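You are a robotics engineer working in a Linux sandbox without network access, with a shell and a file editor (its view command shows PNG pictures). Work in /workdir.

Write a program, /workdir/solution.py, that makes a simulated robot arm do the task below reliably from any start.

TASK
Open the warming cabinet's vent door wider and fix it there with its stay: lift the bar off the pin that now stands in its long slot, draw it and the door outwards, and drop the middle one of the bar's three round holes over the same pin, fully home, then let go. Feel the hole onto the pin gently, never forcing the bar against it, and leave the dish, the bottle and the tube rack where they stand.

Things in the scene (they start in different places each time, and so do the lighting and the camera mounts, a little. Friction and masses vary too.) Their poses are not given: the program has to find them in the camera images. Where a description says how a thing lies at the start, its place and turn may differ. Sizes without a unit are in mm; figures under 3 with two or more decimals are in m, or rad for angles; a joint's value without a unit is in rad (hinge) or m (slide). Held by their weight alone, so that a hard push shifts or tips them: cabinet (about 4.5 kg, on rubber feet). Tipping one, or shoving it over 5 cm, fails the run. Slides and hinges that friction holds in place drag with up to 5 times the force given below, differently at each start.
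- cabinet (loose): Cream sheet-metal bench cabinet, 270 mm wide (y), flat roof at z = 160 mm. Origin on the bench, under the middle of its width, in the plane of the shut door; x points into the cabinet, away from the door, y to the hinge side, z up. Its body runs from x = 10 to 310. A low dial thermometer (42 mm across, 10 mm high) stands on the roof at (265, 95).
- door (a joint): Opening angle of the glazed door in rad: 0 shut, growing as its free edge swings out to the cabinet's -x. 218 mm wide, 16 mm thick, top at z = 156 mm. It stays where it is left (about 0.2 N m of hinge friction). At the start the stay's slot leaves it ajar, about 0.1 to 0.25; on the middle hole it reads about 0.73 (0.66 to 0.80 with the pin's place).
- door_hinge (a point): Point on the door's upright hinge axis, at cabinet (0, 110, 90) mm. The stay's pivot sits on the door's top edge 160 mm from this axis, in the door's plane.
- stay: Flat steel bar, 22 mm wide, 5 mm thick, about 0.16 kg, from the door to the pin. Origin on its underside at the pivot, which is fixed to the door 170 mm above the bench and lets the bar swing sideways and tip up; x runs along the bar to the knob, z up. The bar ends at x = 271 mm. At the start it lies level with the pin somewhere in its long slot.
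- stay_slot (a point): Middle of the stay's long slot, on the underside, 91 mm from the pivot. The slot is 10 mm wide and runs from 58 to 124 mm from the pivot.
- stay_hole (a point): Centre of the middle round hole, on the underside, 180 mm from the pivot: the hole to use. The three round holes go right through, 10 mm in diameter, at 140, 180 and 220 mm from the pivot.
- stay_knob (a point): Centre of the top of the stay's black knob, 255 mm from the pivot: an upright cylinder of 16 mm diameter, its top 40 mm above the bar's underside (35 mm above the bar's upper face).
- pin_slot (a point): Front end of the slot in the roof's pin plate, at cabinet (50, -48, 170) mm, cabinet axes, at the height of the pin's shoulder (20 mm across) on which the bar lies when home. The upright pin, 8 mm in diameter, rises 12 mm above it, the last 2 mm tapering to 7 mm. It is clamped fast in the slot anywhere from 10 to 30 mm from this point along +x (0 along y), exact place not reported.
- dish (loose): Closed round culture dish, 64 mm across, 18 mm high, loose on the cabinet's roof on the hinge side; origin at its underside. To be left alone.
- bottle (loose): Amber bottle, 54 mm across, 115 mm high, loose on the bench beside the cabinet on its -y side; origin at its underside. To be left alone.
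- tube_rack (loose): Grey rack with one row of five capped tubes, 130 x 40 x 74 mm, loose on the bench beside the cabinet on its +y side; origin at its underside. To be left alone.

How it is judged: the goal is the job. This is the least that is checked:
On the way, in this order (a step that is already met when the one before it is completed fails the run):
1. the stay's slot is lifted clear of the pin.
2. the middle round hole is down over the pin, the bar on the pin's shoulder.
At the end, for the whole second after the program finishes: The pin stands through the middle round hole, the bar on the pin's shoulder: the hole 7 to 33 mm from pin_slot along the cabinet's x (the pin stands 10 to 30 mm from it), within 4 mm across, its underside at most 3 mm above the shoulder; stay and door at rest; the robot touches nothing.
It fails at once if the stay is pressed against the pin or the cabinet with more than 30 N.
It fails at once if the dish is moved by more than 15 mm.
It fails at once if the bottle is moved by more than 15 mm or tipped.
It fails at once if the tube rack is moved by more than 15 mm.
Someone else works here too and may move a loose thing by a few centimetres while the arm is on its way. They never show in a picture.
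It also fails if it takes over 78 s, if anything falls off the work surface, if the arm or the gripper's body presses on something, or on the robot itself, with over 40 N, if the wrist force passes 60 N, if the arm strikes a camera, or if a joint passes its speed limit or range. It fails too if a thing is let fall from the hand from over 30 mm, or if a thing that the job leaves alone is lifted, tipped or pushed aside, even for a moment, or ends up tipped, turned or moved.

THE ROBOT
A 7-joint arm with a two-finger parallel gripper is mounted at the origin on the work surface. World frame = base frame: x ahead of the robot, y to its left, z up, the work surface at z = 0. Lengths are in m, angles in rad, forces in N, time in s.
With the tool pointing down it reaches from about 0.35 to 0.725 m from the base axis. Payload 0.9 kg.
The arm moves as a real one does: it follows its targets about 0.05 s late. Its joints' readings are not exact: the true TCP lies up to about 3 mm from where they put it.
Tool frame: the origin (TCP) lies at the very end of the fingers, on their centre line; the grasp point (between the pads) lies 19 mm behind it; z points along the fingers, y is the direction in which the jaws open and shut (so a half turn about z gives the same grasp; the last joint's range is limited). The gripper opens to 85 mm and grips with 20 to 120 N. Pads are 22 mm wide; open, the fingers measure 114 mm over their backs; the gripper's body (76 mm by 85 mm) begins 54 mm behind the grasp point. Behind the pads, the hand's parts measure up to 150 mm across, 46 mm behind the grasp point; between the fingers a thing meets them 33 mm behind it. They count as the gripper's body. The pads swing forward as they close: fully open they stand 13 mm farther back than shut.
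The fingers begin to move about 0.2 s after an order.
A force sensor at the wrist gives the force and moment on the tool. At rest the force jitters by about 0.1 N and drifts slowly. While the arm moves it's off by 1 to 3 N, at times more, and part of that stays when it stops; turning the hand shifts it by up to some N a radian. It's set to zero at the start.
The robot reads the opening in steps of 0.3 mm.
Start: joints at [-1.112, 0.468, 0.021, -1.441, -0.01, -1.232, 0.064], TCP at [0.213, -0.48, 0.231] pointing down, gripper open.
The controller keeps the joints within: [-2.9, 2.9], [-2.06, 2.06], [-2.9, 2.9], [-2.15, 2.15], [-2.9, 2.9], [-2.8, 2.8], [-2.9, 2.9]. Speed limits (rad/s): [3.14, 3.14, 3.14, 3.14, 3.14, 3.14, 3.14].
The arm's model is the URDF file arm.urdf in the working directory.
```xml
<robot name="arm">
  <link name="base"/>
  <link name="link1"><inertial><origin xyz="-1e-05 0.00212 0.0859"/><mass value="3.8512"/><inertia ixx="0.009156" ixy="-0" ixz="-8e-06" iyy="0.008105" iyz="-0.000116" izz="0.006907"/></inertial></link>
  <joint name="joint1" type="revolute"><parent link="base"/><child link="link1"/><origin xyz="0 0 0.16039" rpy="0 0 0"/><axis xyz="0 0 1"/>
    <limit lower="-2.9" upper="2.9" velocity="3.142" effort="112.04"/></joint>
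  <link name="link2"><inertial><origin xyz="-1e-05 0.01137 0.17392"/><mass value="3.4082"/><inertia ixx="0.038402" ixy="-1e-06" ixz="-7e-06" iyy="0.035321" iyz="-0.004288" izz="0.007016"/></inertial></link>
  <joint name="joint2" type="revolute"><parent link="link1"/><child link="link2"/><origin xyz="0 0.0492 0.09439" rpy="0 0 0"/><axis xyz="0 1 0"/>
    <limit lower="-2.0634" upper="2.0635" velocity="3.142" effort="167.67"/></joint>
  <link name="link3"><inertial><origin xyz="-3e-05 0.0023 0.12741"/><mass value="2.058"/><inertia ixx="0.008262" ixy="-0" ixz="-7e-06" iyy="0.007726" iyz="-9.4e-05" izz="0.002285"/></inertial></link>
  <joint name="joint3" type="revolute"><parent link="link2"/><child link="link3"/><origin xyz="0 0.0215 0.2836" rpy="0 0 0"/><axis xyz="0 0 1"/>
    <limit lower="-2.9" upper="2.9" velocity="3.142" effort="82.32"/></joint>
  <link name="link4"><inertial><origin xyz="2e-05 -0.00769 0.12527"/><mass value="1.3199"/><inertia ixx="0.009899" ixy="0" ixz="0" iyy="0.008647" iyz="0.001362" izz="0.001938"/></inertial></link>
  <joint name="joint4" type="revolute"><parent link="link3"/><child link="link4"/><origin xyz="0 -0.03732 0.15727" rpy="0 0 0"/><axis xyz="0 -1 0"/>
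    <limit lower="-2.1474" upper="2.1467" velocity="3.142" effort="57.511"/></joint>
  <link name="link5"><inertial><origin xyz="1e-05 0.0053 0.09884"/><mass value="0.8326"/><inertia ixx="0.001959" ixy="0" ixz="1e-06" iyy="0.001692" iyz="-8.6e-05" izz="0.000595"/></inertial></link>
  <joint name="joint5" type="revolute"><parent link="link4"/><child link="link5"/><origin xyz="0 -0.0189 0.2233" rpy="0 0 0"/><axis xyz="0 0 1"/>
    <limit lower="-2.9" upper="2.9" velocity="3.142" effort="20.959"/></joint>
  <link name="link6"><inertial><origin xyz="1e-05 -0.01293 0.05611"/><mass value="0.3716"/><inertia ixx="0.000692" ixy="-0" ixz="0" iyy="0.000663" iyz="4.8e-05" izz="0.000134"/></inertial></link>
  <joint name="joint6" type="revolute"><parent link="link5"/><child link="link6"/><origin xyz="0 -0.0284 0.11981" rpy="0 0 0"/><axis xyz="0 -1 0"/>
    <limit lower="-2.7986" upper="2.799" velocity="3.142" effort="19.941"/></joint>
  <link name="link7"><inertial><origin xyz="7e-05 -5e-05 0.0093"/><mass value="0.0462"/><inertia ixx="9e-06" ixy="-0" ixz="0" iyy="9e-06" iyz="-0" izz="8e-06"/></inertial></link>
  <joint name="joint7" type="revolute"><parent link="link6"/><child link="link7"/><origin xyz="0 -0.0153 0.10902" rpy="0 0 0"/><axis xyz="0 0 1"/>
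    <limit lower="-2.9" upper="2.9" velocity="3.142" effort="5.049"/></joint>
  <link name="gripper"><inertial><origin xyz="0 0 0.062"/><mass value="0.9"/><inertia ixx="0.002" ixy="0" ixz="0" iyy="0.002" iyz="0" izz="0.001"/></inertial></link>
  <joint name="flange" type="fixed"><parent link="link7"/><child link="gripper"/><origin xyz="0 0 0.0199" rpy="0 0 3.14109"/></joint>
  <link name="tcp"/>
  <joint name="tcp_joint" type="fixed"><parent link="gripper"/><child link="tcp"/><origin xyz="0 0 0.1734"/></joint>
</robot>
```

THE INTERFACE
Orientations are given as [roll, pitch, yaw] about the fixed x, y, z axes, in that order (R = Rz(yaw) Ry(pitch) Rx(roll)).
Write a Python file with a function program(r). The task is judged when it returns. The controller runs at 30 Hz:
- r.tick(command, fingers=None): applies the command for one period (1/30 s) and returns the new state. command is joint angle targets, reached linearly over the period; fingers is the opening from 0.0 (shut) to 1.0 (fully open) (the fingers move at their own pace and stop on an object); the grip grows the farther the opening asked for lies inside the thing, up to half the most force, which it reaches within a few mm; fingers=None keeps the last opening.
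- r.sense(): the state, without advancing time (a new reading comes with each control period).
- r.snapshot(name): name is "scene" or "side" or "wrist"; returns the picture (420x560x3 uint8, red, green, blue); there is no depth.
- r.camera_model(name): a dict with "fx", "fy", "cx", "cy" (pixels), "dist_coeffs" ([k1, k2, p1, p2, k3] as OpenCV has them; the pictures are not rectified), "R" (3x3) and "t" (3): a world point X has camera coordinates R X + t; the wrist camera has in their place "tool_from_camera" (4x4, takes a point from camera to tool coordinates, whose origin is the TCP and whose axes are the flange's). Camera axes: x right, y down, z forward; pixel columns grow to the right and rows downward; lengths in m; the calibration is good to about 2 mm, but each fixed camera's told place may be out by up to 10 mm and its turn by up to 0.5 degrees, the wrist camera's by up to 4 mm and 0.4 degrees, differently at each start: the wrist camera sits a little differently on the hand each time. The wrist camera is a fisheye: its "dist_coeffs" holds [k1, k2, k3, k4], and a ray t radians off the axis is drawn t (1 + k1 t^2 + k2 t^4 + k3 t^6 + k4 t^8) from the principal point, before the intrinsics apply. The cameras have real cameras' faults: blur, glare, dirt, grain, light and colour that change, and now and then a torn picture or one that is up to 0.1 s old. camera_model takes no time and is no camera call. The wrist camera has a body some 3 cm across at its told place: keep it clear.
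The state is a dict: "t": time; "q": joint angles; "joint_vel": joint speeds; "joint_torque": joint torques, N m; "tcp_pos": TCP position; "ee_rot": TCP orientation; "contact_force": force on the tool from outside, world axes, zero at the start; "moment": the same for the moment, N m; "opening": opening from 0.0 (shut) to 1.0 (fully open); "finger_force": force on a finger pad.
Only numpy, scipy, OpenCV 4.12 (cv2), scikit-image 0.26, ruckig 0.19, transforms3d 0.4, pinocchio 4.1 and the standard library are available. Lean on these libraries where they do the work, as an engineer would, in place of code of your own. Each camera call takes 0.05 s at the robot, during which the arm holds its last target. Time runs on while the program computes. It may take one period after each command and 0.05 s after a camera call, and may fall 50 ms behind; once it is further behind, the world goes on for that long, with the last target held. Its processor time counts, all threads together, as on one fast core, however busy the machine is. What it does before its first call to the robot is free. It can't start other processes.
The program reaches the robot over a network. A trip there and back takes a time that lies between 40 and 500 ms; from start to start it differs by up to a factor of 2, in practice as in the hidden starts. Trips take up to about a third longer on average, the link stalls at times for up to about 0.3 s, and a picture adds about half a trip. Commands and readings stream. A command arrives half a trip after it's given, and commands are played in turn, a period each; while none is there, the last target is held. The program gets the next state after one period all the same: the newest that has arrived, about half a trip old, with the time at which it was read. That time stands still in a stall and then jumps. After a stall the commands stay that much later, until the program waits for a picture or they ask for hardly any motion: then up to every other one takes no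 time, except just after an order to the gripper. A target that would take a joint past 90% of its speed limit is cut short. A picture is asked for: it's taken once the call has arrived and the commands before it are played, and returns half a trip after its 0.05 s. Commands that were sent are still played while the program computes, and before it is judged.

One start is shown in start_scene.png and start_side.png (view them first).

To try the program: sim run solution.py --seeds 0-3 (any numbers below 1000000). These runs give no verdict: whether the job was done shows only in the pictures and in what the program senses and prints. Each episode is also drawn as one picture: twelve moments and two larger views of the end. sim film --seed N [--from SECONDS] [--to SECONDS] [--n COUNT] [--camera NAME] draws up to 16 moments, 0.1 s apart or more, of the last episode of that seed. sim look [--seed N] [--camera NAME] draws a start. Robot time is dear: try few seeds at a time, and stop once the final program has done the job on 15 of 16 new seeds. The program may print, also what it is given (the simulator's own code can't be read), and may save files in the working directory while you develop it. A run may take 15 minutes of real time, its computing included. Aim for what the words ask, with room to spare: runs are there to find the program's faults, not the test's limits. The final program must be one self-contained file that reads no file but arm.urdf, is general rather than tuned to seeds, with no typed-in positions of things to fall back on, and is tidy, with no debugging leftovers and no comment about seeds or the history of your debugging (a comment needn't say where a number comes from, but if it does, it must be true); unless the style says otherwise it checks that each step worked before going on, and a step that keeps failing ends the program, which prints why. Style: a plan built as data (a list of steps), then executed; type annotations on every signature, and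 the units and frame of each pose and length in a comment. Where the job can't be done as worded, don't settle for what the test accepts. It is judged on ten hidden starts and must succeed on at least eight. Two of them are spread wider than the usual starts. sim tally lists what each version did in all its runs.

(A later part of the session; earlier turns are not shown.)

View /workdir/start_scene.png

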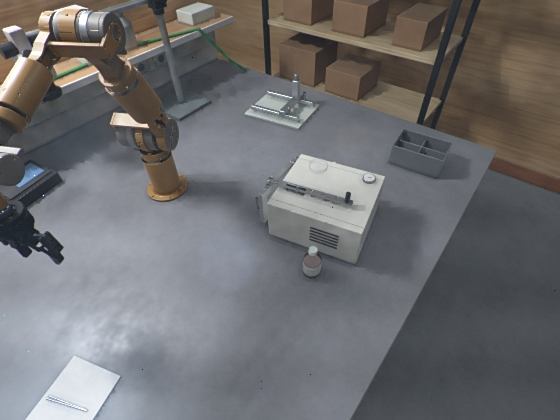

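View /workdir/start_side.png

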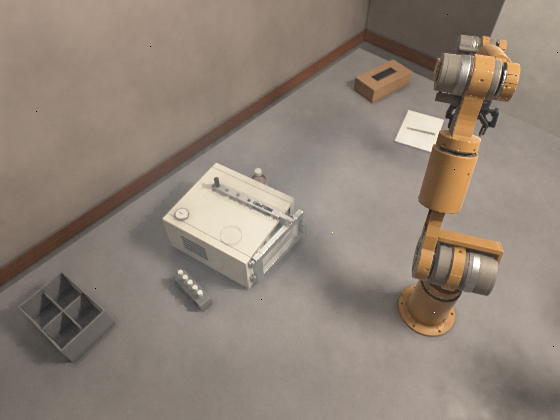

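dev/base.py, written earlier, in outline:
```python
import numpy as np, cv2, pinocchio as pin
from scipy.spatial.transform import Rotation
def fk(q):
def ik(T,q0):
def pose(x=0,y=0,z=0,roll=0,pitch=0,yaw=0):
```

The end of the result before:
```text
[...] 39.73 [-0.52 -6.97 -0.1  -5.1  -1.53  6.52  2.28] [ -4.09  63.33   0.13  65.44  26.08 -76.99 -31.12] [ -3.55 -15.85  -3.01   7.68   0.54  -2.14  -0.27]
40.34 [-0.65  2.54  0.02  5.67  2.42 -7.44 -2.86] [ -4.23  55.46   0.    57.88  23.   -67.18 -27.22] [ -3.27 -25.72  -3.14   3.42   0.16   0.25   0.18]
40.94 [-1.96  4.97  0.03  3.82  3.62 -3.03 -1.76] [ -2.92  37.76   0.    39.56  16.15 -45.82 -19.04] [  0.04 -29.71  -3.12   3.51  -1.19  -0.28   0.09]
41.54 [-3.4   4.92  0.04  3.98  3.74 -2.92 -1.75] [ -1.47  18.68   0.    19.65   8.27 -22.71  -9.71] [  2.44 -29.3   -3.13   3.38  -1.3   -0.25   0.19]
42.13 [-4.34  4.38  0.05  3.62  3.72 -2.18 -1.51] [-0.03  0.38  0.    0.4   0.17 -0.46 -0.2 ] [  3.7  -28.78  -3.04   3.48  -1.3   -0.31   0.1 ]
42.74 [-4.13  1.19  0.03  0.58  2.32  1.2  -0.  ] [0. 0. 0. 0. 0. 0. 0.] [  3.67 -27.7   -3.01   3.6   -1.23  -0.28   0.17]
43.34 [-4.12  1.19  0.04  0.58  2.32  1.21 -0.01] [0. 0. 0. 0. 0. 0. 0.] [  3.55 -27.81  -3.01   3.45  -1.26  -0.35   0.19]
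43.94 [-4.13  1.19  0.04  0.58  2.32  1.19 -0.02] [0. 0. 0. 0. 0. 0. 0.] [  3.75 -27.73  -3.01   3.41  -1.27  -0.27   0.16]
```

```bash
cd /workdir; python3 - <<'E'
import pickle,numpy as np,sys
sys.path.insert(0,'dev');from base import *
np.set_printoptions(precision=2,suppress=True,linewidth=220)
for f,a,b,k in(('data/run_461_-68.pkl',13,26,5),('data/run_444_53.pkl',43,70,10)):
    L=pickle.load(open(f,'rb'));F0=[x for x in L['ticks'] if x[1]['t']<12][-1][1]['contact_force'];T=[x for x in L['ticks'] if a<x[1]['t']<b]
    for q,s in T[::k]:
        g=pin.computeGeneralizedGravity(MODEL,DATA,s['q']);F=s['contact_force']-F0
        print(f"{s['t']:.2f}",((s['q']-q)*1e3)[[0,1,3,5]],(s['joint_torque']-g)[[0,1,3,5]],F,round(np.linalg.norm(F),1),s['tcp_pos']*1e3)
E
```

```text
13.01 [ 0.34  0.12 -0.04  0.03] [-2.79  4.9  -1.91  0.6 ] [-0.09 -0.09  0.28] 0.3 [ 659.63 -181.19  185.9 ]
13.18 [ 0.32  0.11 -0.05  0.02] [-2.71  4.84 -1.8   0.59] [-0.22  0.06  0.22] 0.3 [ 659.63 -181.19  185.89]
13.34 [ 0.33  0.1  -0.06 -0.02] [-2.61  4.81 -1.91  0.6 ] [-1.32  0.57  1.08] 1.8 [ 659.61 -181.18  185.9 ]
13.51 [ 0.31  0.08 -0.04 -0.06] [-2.72  4.75 -1.89  0.6 ] [-1.99  0.82  2.1 ] 3.0 [ 659.6  -181.2   185.92]
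13.68 [ 0.34  0.07 -0.05 -0.06] [-2.72  4.87 -1.85  0.59] [-2.14  0.9   2.32] 3.3 [ 659.61 -181.18  185.92]
13.84 [ 0.32  0.08 -0.04 -0.05] [-2.78  4.85 -1.9   0.58] [-2.1   0.82  2.26] 3.2 [ 659.61 -181.2   185.92]
14.01 [ 0.34  0.08 -0.05 -0.06] [-2.76  4.79 -1.84  0.53] [-2.2   0.88  2.34] 3.3 [ 659.6  -181.18  185.91]
14.51 [ 0.32  0.21  0.15 -0.26] [-2.83  4.82 -1.99  0.62] [-2.13  0.94  2.38] 3.3 [ 659.62 -181.17  185.93]
14.68 [-0.09  6.12  6.68 -7.07] [-2.5  -5.66 -3.65  1.29] [-2.2   1.58  5.09] 5.8 [ 659.61 -181.28  185.69]
14.84 [-1.1  11.52  9.57 -9.03] [ -0.66 -10.08  -2.56   0.4 ] [ 1.31 -0.15 -0.64] 1.5 [ 659.38 -181.72  186.96]
15.01 [-2.13  9.15  9.27 -9.4 ] [ 2.22 -7.65 -2.86  0.49] [ 0.91 -0.62 -0.52] 1.2 [ 658.78 -182.32  192.57]
15.18 [-2.81  7.75  9.1  -9.59] [ 4.13 -7.89 -2.69  0.48] [ 1.15 -0.06 -0.15] 1.2 [ 658.2  -182.68  197.58]
15.34 [-1.7   7.3   9.16 -9.62] [ 3.72 -8.08 -2.97  0.35] [ 1.14 -0.5  -0.79] 1.5 [ 657.97 -181.87  202.04]
15.51 [-0.96  7.13  9.26 -9.58] [ 3.83 -7.99 -3.01  0.29] [ 1.64 -0.7  -0.14] 1.8 [ 657.62 -181.27  206.33]
15.68 [-0.69  7.04  9.35 -9.55] [ 3.86 -7.92 -3.21  0.24] [ 2.91 -0.63 -0.28] 3.0 [ 657.12 -180.96  210.55]
15.84 [-0.63  7.    9.43 -9.52] [ 3.85 -7.85 -3.28  0.08] [ 2.47 -0.41  0.05] 2.5 [ 656.5  -180.75  214.71]
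16.01 [-0.62  6.95  9.54 -9.46] [ 3.87 -7.85 -3.61 -0.06] [ 2.45 -0.63  0.87] 2.7 [ 655.83 -180.55  218.88]
16.18 [-0.63  6.92  9.57 -9.43] [ 3.88 -7.63 -3.85 -0.14] [ 3.18 -0.99  0.55] 3.4 [ 655.05 -180.35  222.99]
16.34 [-0.65  6.89  9.66 -9.39] [ 3.83 -7.43 -4.   -0.28] [ 3.87 -1.53  0.91] 4.3 [ 654.23 -180.14  227.12]
16.51 [-0.65  6.72  9.54 -9.16] [ 3.89 -7.3  -4.29 -0.42] [ 4.48 -0.8   1.2 ] 4.7 [ 653.34 -179.9   231.22]
16.68 [-0.25  2.31  3.77 -3.66] [ 3.78 -5.1  -3.86 -0.55] [ 3.81 -0.81  1.41] 4.1 [ 652.25 -179.62  234.78]
16.84 [ 0.05 -0.48 -0.02  0.17] [ 3.74 -5.3  -4.09 -0.49] [ 4.2  -1.15  0.79] 4.4 [ 651.93 -179.51  235.71]
17.34 [ 0.05 -0.48 -0.04  0.16] [ 3.64 -2.62 -4.   -0.64] [ 4.09 -1.19  0.94] 4.4 [ 651.92 -179.52  235.7 ]
17.51 [ 0.03 -0.5  -0.02  0.18] [ 3.49 -1.69 -3.94 -0.74] [ 4.05 -1.33  0.91] 4.4 [ 651.93 -179.52  235.72]
17.68 [0.11 0.53 2.43 0.83] [ 3.51 -2.68 -4.61 -0.72] [ 4.03 -1.12  1.04] 4.3 [ 651.87 -179.52  235.66]
17.84 [0.31 3.99 6.35 3.46] [ 2.92 -8.23 -4.5  -1.77] [ 4.45 -0.93  1.56] 4.8 [ 649.49 -179.64  233.54]
18.01 [0.33 3.46 6.39 3.25] [ 2.54 -6.72 -4.36 -2.03] [ 3.8  -1.01  1.19] 4.1 [ 643.73 -179.79  231.74]
18.18 [0.09 2.67 6.22 2.65] [ 2.49 -6.83 -4.37 -2.15] [ 3.94 -1.8   0.56] 4.4 [ 637.79 -179.95  229.98]
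18.34 [-0.39  2.44  6.12  2.31] [ 3.25 -6.9  -4.38 -2.04] [ 3.94 -1.83  1.55] 4.6 [ 631.95 -180.08  227.91]
18.51 [-1.12  2.29  6.02  2.21] [ 4.48 -6.93 -4.38 -2.13] [ 3.78 -1.65  1.05] 4.3 [ 626.23 -180.14  225.81]
18.68 [-0.94  2.17  5.87  2.17] [ 4.17 -6.84 -4.39 -2.03] [ 4.14 -1.57  0.91] 4.5 [ 620.74 -179.46  223.67]
18.84 [-0.83  2.06  5.73  2.21] [ 4.17 -7.03 -4.49 -1.99] [ 3.44 -1.16  0.7 ] 3.7 [ 615.35 -178.62  221.53]
19.01 [-0.85  1.96  5.55  2.25] [ 4.27 -6.86 -4.47 -2.12] [ 3.54 -2.48  0.41] 4.3 [ 610.02 -177.69  219.38]
19.18 [-0.95  1.84  5.39  2.32] [ 4.25 -6.84 -4.36 -2.1 ] [ 3.29 -1.67  1.15] 3.9 [ 604.79 -176.63  217.24]
19.34 [-1.06  1.72  5.21  2.38] [ 4.31 -6.91 -4.34 -2.06] [ 3.39 -2.5  -0.27] 4.2 [ 599.66 -175.41  215.09]
19.51 [-1.23  1.58  5.04  2.49] [ 4.44 -6.81 -4.42 -2.07] [ 3.85 -2.43  0.93] 4.6 [ 594.65 -174.06  212.96]
19.68 [-0.99  1.01  3.44  1.82] [ 4.31 -6.62 -4.22 -2.13] [ 3.23 -1.92  0.31] 3.8 [ 589.86 -172.57  210.87]
19.84 [-0.14  0.03  0.24  0.2 ] [ 4.22 -6.47 -4.07 -1.96] [ 3.1  -2.41  0.29] 3.9 [ 587.1  -171.58  209.62]
20.01 [-0.01 -0.07 -0.11  0.01] [ 4.24 -6.6  -4.24 -2.11] [ 3.27 -2.26  0.54] 4.0 [ 586.91 -171.49  209.53]
20.52 [ 0.29 -0.12 -0.4  -0.19] [ 3.99 -6.55 -4.12 -1.98] [ 3.33 -2.3   0.67] 4.1 [ 586.91 -171.49  209.52]
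20.68 [ 0.63 -0.18 -0.71 -0.39] [ 3.15 -6.31 -3.68 -1.84] [ 3.44 -2.34  0.72] 4.2 [ 586.91 -171.49  209.53]
21.19 [ 0.64 -0.17 -0.73 -0.41] [ 3.23 -6.25 -3.78 -1.86] [ 3.48 -2.3   0.66] 4.2 [ 586.91 -171.49  209.52]
21.36 [ 1.54 -0.93 -1.98  0.12] [ 1.81 -4.87 -2.99 -2.01] [ 3.43 -2.22  0.64] 4.1 [ 586.91 -171.48  209.52]
21.52 [ 1.71 -1.08 -2.23  0.21] [ 1.5  -4.11 -2.51 -2.14] [ 3.44 -2.12  0.61] 4.1 [ 586.9  -171.5   209.53]
22.03 [ 1.95 -1.39 -2.69  0.48] [ 1.29 -3.99 -2.36 -2.15] [ 3.49 -2.18  0.73] 4.2 [ 586.91 -171.49  209.52]
22.20 [ 3.24 -3.16 -5.32  0.82] [-1.05  0.8  -0.12 -1.99] [ 3.57 -2.18  0.42] 4.2 [ 586.56 -171.52  209.44]
22.37 [ 3.31 -3.24 -5.44  0.16] [-1.08  1.05  0.17 -2.12] [ 3.59 -1.92  0.6 ] 4.1 [ 586.35 -171.51  209.39]
22.53 [ 3.3  -3.24 -5.42  0.17] [-1.06  1.04  0.13 -2.07] [ 3.62 -2.08  0.48] 4.2 [ 586.36 -171.52  209.4 ]
22.70 [ 3.31 -3.25 -5.43  0.16] [-1.04  1.03  0.27 -2.07] [ 3.55 -2.05  0.41] 4.1 [ 586.35 -171.51  209.4 ]
22.87 [ 3.3  -3.25 -5.43  0.16] [-1.05  1.1   0.15 -2.15] [ 3.76 -1.99  0.53] 4.3 [ 586.35 -171.52  209.4 ]
23.03 [ 3.3  -3.24 -5.44  0.17] [-1.06  0.99  0.22 -2.12] [ 3.52 -2.08  0.52] 4.1 [ 586.36 -171.52  209.39]
23.20 [ 3.31 -3.23 -5.44  0.17] [-0.96  1.08  0.13 -2.16] [ 3.52 -2.08  0.53] 4.1 [ 586.36 -171.51  209.38]
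23.37 [ 3.29 -3.24 -5.43  0.16] [-1.16  1.01  0.16 -2.04] [ 3.62 -2.07  0.62] 4.2 [ 586.35 -171.52  209.39]
23.53 [ 3.31 -3.24 -5.43  0.16] [-1.07  1.1   0.2  -2.07] [ 3.51 -2.01  0.46] 4.1 [ 586.35 -171.51  209.39]
23.70 [ 3.29 -3.25 -5.45  0.17] [-1.03  1.07  0.14 -2.12] [ 3.59 -2.13  0.63] 4.2 [ 586.35 -171.52  209.39]
23.87 [ 3.31 -3.24 -5.43  0.16] [-1.12  1.02  0.03 -2.06] [ 3.47 -2.01  0.49] 4.0 [ 586.36 -171.51  209.39]
24.03 [ 3.3  -3.24 -5.44  0.16] [-1.17  1.04  0.21 -2.04] [ 3.53 -2.24  0.45] 4.2 [ 586.35 -171.51  209.39]
24.20 [ 3.3  -3.24 -5.44  0.17] [-0.95  1.1   0.15 -2.19] [ 3.64 -2.12  0.52] 4.2 [ 586.36 -171.51  209.39]
24.71 [ 3.5  -3.53 -5.9   0.35] [-1.08  1.23  0.25 -2.16] [ 3.57 -2.18  0.46] 4.2 [ 586.36 -171.52  209.39]
24.88 [ 4.45 -5.07 -6.79 -1.6 ] [-4.49  8.18  1.93 -1.03] [-0.49  0.23 -0.34] 0.6 [ 586.27 -171.76  209.83]
25.04 [ 2.35 -2.07 -4.73 -3.28] [-4.24  5.64  3.93 -0.  ] [-3.69  1.51 -1.47] 4.2 [ 586.16 -172.67  208.49]
25.21 [ 1.06 -0.58 -3.38 -3.41] [-4.54  5.59  4.73  0.95] [-5.08  2.39 -1.24] 5.8 [ 586.4  -173.35  208.04]
25.38 [ 0.33 -0.19 -1.36 -3.41] [-4.4   5.83  4.76  1.77] [-5.33  2.43 -1.29] 6.0 [ 587.12 -173.9   208.59]
43.03 [-4.12  1.18  0.58  1.22] [ 3.64 -6.12 -4.75 -0.75] [5.49 1.81 0.22] 5.8 [597.8   25.42 201.8 ]
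43.37 [-4.12  1.19  0.59  1.21] [ 3.7  -5.98 -4.78 -0.76] [5.58 1.83 0.28] 5.9 [597.8   25.42 201.8 ]
43.71 [-4.13  1.18  0.57  1.2 ] [ 3.67 -6.04 -4.76 -0.75] [5.51 1.75 0.26] 5.8 [597.79  25.41 201.8 ]
44.03 [-4.14  1.18  0.57  1.21] [ 3.54 -6.08 -4.78 -0.8 ] [5.38 1.7  0.2 ] 5.6 [597.79  25.4  201.8 ]
44.38 [-4.27  0.74 -0.24  1.35] [ 3.76 -5.87 -4.68 -0.76] [5.51 1.73 0.19] 5.8 [597.8   25.41 201.8 ]
44.71 [-4.16 -1.75 -4.8   2.13] [ 3.53  1.19 -0.37 -1.22] [ 5.52  1.97 -0.54] 5.9 [597.76  25.99 201.79]
45.03 [-4.09 -1.74 -4.77  2.13] [ 3.55  0.9  -0.4  -1.14] [ 5.55  1.94 -0.36] 5.9 [597.77  26.04 201.79]
45.37 [-4.09 -1.73 -4.78  2.13] [ 3.59  0.86 -0.36 -1.15] [ 5.64  1.98 -0.25] 6.0 [597.77  26.03 201.79]
45.71 [-4.08 -1.75 -4.79  2.13] [ 3.51  0.97 -0.34 -1.25] [ 5.74  1.95 -0.28] 6.1 [597.76  26.04 201.79]
46.03 [-4.09 -1.74 -4.78  2.14] [ 3.55  0.86 -0.35 -1.06] [ 5.64  1.98 -0.38] 6.0 [597.77  26.03 201.8 ]
46.38 [-4.09 -1.76 -4.78  2.12] [ 3.59  0.9  -0.3  -1.16] [ 5.55  1.91 -0.38] 5.9 [597.77  26.04 201.8 ]
46.70 [-4.08 -1.75 -4.78  2.13] [ 3.62  0.89 -0.36 -1.2 ] [ 5.46  1.8  -0.25] 5.8 [597.77  26.05 201.8 ]
47.04 [-4.04 -2.45 -5.52  3.  ] [ 3.59  1.38 -0.16 -1.23] [ 5.43  1.91 -0.37] 5.8 [597.76  26.03 201.79]
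47.38 [-1.8  -3.18 -4.42  1.46] [ 3.65  6.84  1.72 -1.2 ] [ 1.26  1.2  -0.47] 1.8 [597.82  27.47 201.48]
47.71 [-0.39  2.67  3.1  -3.19] [ 3.56 -2.6  -2.47  0.16] [ 1.18  0.74 -0.56] 1.5 [597.89  27.76 200.93]
48.03 [-0.51  1.31  0.84 -0.48] [ 4.17 -6.9  -2.88  0.26] [ 1.84  1.45 -0.05] 2.3 [597.81  27.38 201.79]
48.37 [-0.17  1.9   3.3  -0.36] [ 3.8  -7.91 -3.37  0.07] [ 2.87  1.76 -0.32] 3.4 [597.7   27.48 202.37]
48.70 [ 0.03 -0.41  1.76  2.09] [ 3.78 -6.44 -4.63 -0.9 ] [ 5.56  1.57 -0.03] 5.8 [597.37  27.14 203.49]
49.03 [ 0.08 -1.12  1.03  2.95] [ 3.75 -6.15 -4.47 -0.81] [5.35 1.58 0.05] 5.6 [597.37  27.13 203.49]
49.38 [ 0.34 -4.22 -2.2   6.77] [ 3.31  1.97 -1.81 -2.38] [5.64 1.56 0.03] 5.9 [597.36  27.13 203.48]
49.71 [ 0.6  -7.11 -4.62  7.15] [ 2.97  7.66 -0.21 -2.35] [ 5.53  1.39 -0.11] 5.7 [596.73  26.89 203.38]
50.04 [ 0.86 -7.04 -4.73  7.14] [ 2.47  7.1  -0.16 -2.39] [ 5.16  1.64 -0.02] 5.4 [596.86  26.76 202.41]
50.38 [ 1.1  -7.14 -4.61  6.99] [ 2.19  7.5  -0.35 -2.22] [4.67 1.44 0.97] 5.0 [596.95  26.87 201.51]
50.70 [-0.03  2.04  1.72 -1.68] [ 3.36 -6.96 -3.43 -0.92] [ 6.91 -0.76 -0.03] 7.0 [597.13  27.17 200.05]
51.04 [ 0.41  6.11  5.19 -5.09] [ 1.53 -8.1  -4.19 -0.34] [ 5.62 -2.16 -0.59] 6.0 [597.24  27.48 199.98]
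51.37 [ 0.41  1.91  1.48 -0.92] [ 1.24 -6.5  -4.28 -0.44] [3.9  1.41 0.74] 4.2 [596.99  27.63 201.6 ]
51.70 [-0.93 -0.1  -0.82 -0.17] [ 1.83 -6.64 -3.87 -0.57] [ 4.19  1.64 -0.22] 4.5 [596.92  27.44 202.16]
52.03 [-0.85 -1.05 -2.75  0.04] [ 3.52 -2.65 -0.29 -0.55] [ 4.01  1.8  -0.07] 4.4 [596.85  29.14 202.07]
52.37 [-0.12 -1.04 -2.25 -0.08] [ 3.63  0.52  1.78 -0.61] [ 1.26  1.42 -0.51] 2.0 [596.88  29.95 202.11]
52.71 [ 0.01  0.48  0.52 -0.6 ] [ 3.47  6.68  3.54 -0.26] [-2.7   1.22 -1.15] 3.2 [596.93  30.14 202.25]
53.03 [-0.19  2.03  3.27 -3.89] [ 3.6  -4.04 -0.99  1.6 ] [-3.18  1.15 -0.76] 3.5 [596.98  30.35 201.96]
53.38 [-0.06  1.23  0.9  -0.48] [ 4.01 -7.12 -1.27  1.45] [-2.97  1.22  0.34] 3.2 [597.02  30.33 201.86]
53.70 [ 2.95  0.15 -0.27  1.01] [-0.73 -7.66 -0.95  1.06] [-2.39  1.15 -0.96] 2.8 [596.99  29.94 202.14]
54.03 [ 2.13 -0.22 -0.78  1.6 ] [-3.53 -6.82 -0.06  0.05] [-3.17  1.07 -1.2 ] 3.6 [597.14  26.97 202.28]
54.37 [ 0.22 -0.23 -0.7   1.13] [-3.97 -6.07  0.87 -0.51] [-1.35  1.55 -1.14] 2.4 [597.13  25.72 202.31]
54.70 [ 0.1  -2.5  -2.36  2.5 ] [-3.87 -0.08  2.14 -1.1 ] [ 0.55  1.58 -1.1 ] 2.0 [597.06  25.45 202.48]
55.03 [ 0.1  -3.19 -1.81  1.1 ] [-3.91  6.34  2.78 -0.62] [-0.48  1.82 -1.19] 2.2 [597.13  25.08 202.11]
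55.38 [ 0.02 -1.52 -0.91  1.1 ] [-3.81  6.62  2.71 -0.57] [ 0.02  2.21 -1.18] 2.5 [597.37  25.47 200.32]
55.71 [ 0.27 -0.99 -0.64  1.63] [-4.44  7.15  2.07 -0.95] [0.14 2.25 0.32] 2.3 [597.67  25.72 199.14]
56.04 [ 0.16 -1.02 -0.55  1.7 ] [-4.48  7.27  1.46 -1.19] [0.63 2.82 0.82] 3.0 [597.79  25.7  198.19]
56.38 [ 0.12 -1.04 -0.5   1.74] [-4.63  7.52  0.99 -1.39] [1.48 2.93 1.04] 3.4 [597.89  25.67 197.23]
56.71 [-0.04  1.38  1.4  -1.67] [-4.56  3.82 -0.08 -0.72] [2.13 2.77 0.54] 3.5 [597.92  25.67 196.85]
57.04 [-0.84  6.8   5.32 -4.62] [-2.91 -8.65 -2.94  0.23] [ 2.6   2.19 -1.19] 3.6 [597.9   25.91 197.75]
57.38 [-1.38  0.2   0.57 -0.54] [ 0.38 -5.96 -2.79  0.06] [ 2.15  1.97 -0.37] 2.9 [597.37  24.86 202.39]
57.71 [-2.72  0.36  0.84 -0.48] [ 4.38 -6.74 -3.06  0.11] [ 2.44  2.02 -0.38] 3.2 [597.36  24.82 202.47]
58.04 [-1.08  0.3   1.11  0.51] [ 3.6  -6.97 -3.92 -0.48] [ 3.28  1.84 -0.12] 3.8 [597.13  28.25 202.83]
58.37 [ 0.04 -0.12  0.74  0.94] [ 3.71 -6.67 -4.45 -0.72] [5.28 1.73 0.19] 5.6 [597.03  29.02 202.94]
58.71 [ 0.19 -2.07 -1.28  3.38] [ 3.34 -2.77 -3.13 -1.24] [5.68 1.63 0.02] 5.9 [597.02  29.09 202.92]
59.03 [ 0.42 -5.18 -4.49  6.73] [ 2.94  4.44 -0.53 -2.48] [ 5.76  1.56 -0.19] 6.0 [596.79  29.29 202.78]
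59.37 [ 0.66 -6.96 -5.42  6.48] [ 2.71  7.09 -0.29 -2.39] [ 5.21  1.56 -0.05] 5.4 [596.48  29.38 202.45]
59.71 [ 0.89 -7.11 -5.1   6.  ] [ 2.07  8.72 -0.36 -2.32] [4.63 1.62 1.59] 5.2 [596.57  29.46 201.63]
60.04 [ 0.    0.97  1.92 -2.55] [ 2.86 -1.44 -4.16 -0.07] [0.74 1.11 3.94] 4.2 [596.67  29.48 201.23]
60.37 [-0.21  2.99  3.14 -2.91] [ 3.06 -4.71 -4.81 -0.02] [ 2.13 -0.02  4.09] 4.6 [596.69  29.85 201.36]
60.70 [ 0.03  0.81 -0.03  0.59] [ 3.39 -6.48 -4.47 -0.51] [4.11 1.59 0.59] 4.4 [596.62  29.63 201.84]
61.04 [ 4.33 -2.91 -6.02  3.2 ] [-4.83  1.94  0.86 -1.79] [ 2.9   1.68 -0.2 ] 3.4 [596.64  29.41 201.96]
61.37 [ 0.85 -1.67 -3.08 -1.51] [-3.89  6.06  3.32 -0.26] [-2.13  1.29 -1.43] 2.9 [596.87  26.81 201.98]
61.70 [ 0.15 -0.23 -2.07 -2.2 ] [-4.07  6.21  4.9   0.68] [-6.07  1.42 -0.57] 6.3 [597.06  26.41 201.47]
62.04 [ 0.33 -1.4  -2.94 -1.18] [-4.36  6.95  4.72  0.81] [-6.47  1.44  0.43] 6.6 [597.17  26.33 201.17]
62.37 [ 0.12 -1.01 -2.37  0.13] [-4.04  5.82  4.92  0.52] [-4.87  1.63 -1.71] 5.4 [597.95  26.08 200.37]
62.71 [ 0.04 -0.87 -2.08  0.13] [-4.01  5.8   5.06  0.63] [-5.15  1.29 -1.73] 5.6 [598.21  25.9  199.46]
63.03 [ 0.05 -0.95 -2.13  0.22] [-4.    5.76  5.01  0.63] [-5.25  1.17 -1.77] 5.7 [598.3   25.89 198.5 ]
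63.38 [ 0.05 -0.88 -2.01  0.18] [-4.02  5.8   5.1   0.63] [-5.15  1.1  -1.62] 5.5 [598.4  25.9 197.5]
63.70 [ 0.04 -0.95 -2.06  0.3 ] [-4.03  5.79  4.96  0.65] [-5.01  1.32 -1.19] 5.3 [598.48  25.89 196.54]
64.04 [ 0.04 -0.88 -1.96  0.22] [-4.01  5.8   5.16  0.61] [-5.24  1.42 -1.39] 5.6 [598.56  25.89 195.54]
64.37 [ 0.05 -0.95 -1.99  0.36] [-4.06  5.81  5.    0.48] [-5.26  1.31 -1.13] 5.5 [598.65  25.88 194.58]
64.70 [-0.01 -0.19 -1.16 -0.55] [-3.88  5.54  4.98  0.63] [-5.15  1.38 -1.12] 5.4 [598.72  25.91 193.61]
65.04 [ 0.1  -1.81 -2.79  1.33] [-4.14  6.82  5.15  0.65] [-5.25  1.19 -0.94] 5.5 [598.72  25.91 193.42]
65.38 [ 0.13 -1.89 -2.87  1.51] [-3.98  5.88  5.07  0.67] [-5.05  1.16 -1.54] 5.4 [598.87  25.97 191.45]
65.71 [ 0.1  -1.88 -2.85  1.5 ] [-4.01  5.91  5.03  0.64] [-5.11  1.63 -0.94] 5.4 [599.    25.96 189.45]
66.04 [ 0.1  -1.87 -2.84  1.5 ] [-3.92  5.89  4.98  0.64] [-5.41  0.95 -1.36] 5.7 [599.12  25.96 187.46]
66.37 [ 0.07 -1.53 -2.47  1.06] [-3.96  5.98  4.95  0.6 ] [-5.36  1.34 -0.82] 5.6 [599.2   25.96 185.52]
66.71 [-0.02 -0.26 -0.88 -0.84] [-4.07  6.    4.81  0.72] [-6.12  1.3  -0.16] 6.3 [599.26  25.95 185.07]
67.03 [ 0.13 -1.22 -0.94 -0.5 ] [-4.31  7.39  4.52  0.73] [-6.88  1.05  1.9 ] 7.2 [599.46  25.99 185.  ]
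67.38 [ 0.66  1.61  3.07 -4.4 ] [-4.1   4.96  3.8   0.5 ] [-6.42  1.2   2.89] 7.1 [599.66  26.04 184.98]
67.70 [-0.41  8.79  9.31 -9.56] [-3.53 -8.18 -0.05  2.27] [-5.4   1.01  0.03] 5.5 [600.1   25.99 185.06]
68.04 [-1.21  4.97  5.4  -4.63] [-0.95 -7.79 -0.52  1.74] [-2.89  1.45 -0.92] 3.4 [599.83  25.6  189.54]
68.37 [-2.03  3.66  4.54 -3.79] [ 2.95 -8.   -1.17  1.33] [-1.76  1.84 -0.97] 2.7 [599.54  25.03 193.4 ]
68.71 [-0.95  3.21  4.09 -3.22] [ 3.59 -7.9  -1.9   0.86] [-0.6   0.78 -0.65] 1.2 [599.19  25.59 196.88]
69.03 [-0.33  3.45  4.37 -3.49] [ 3.79 -7.7  -2.54  0.57] [ 1.29  1.15 -0.68] 1.9 [598.82  25.95 200.13]
69.38 [ 0.03 -0.4   0.57  0.79] [ 3.67 -6.56 -3.13  0.17] [ 2.04  1.18 -0.25] 2.4 [598.48  25.98 202.89]
```

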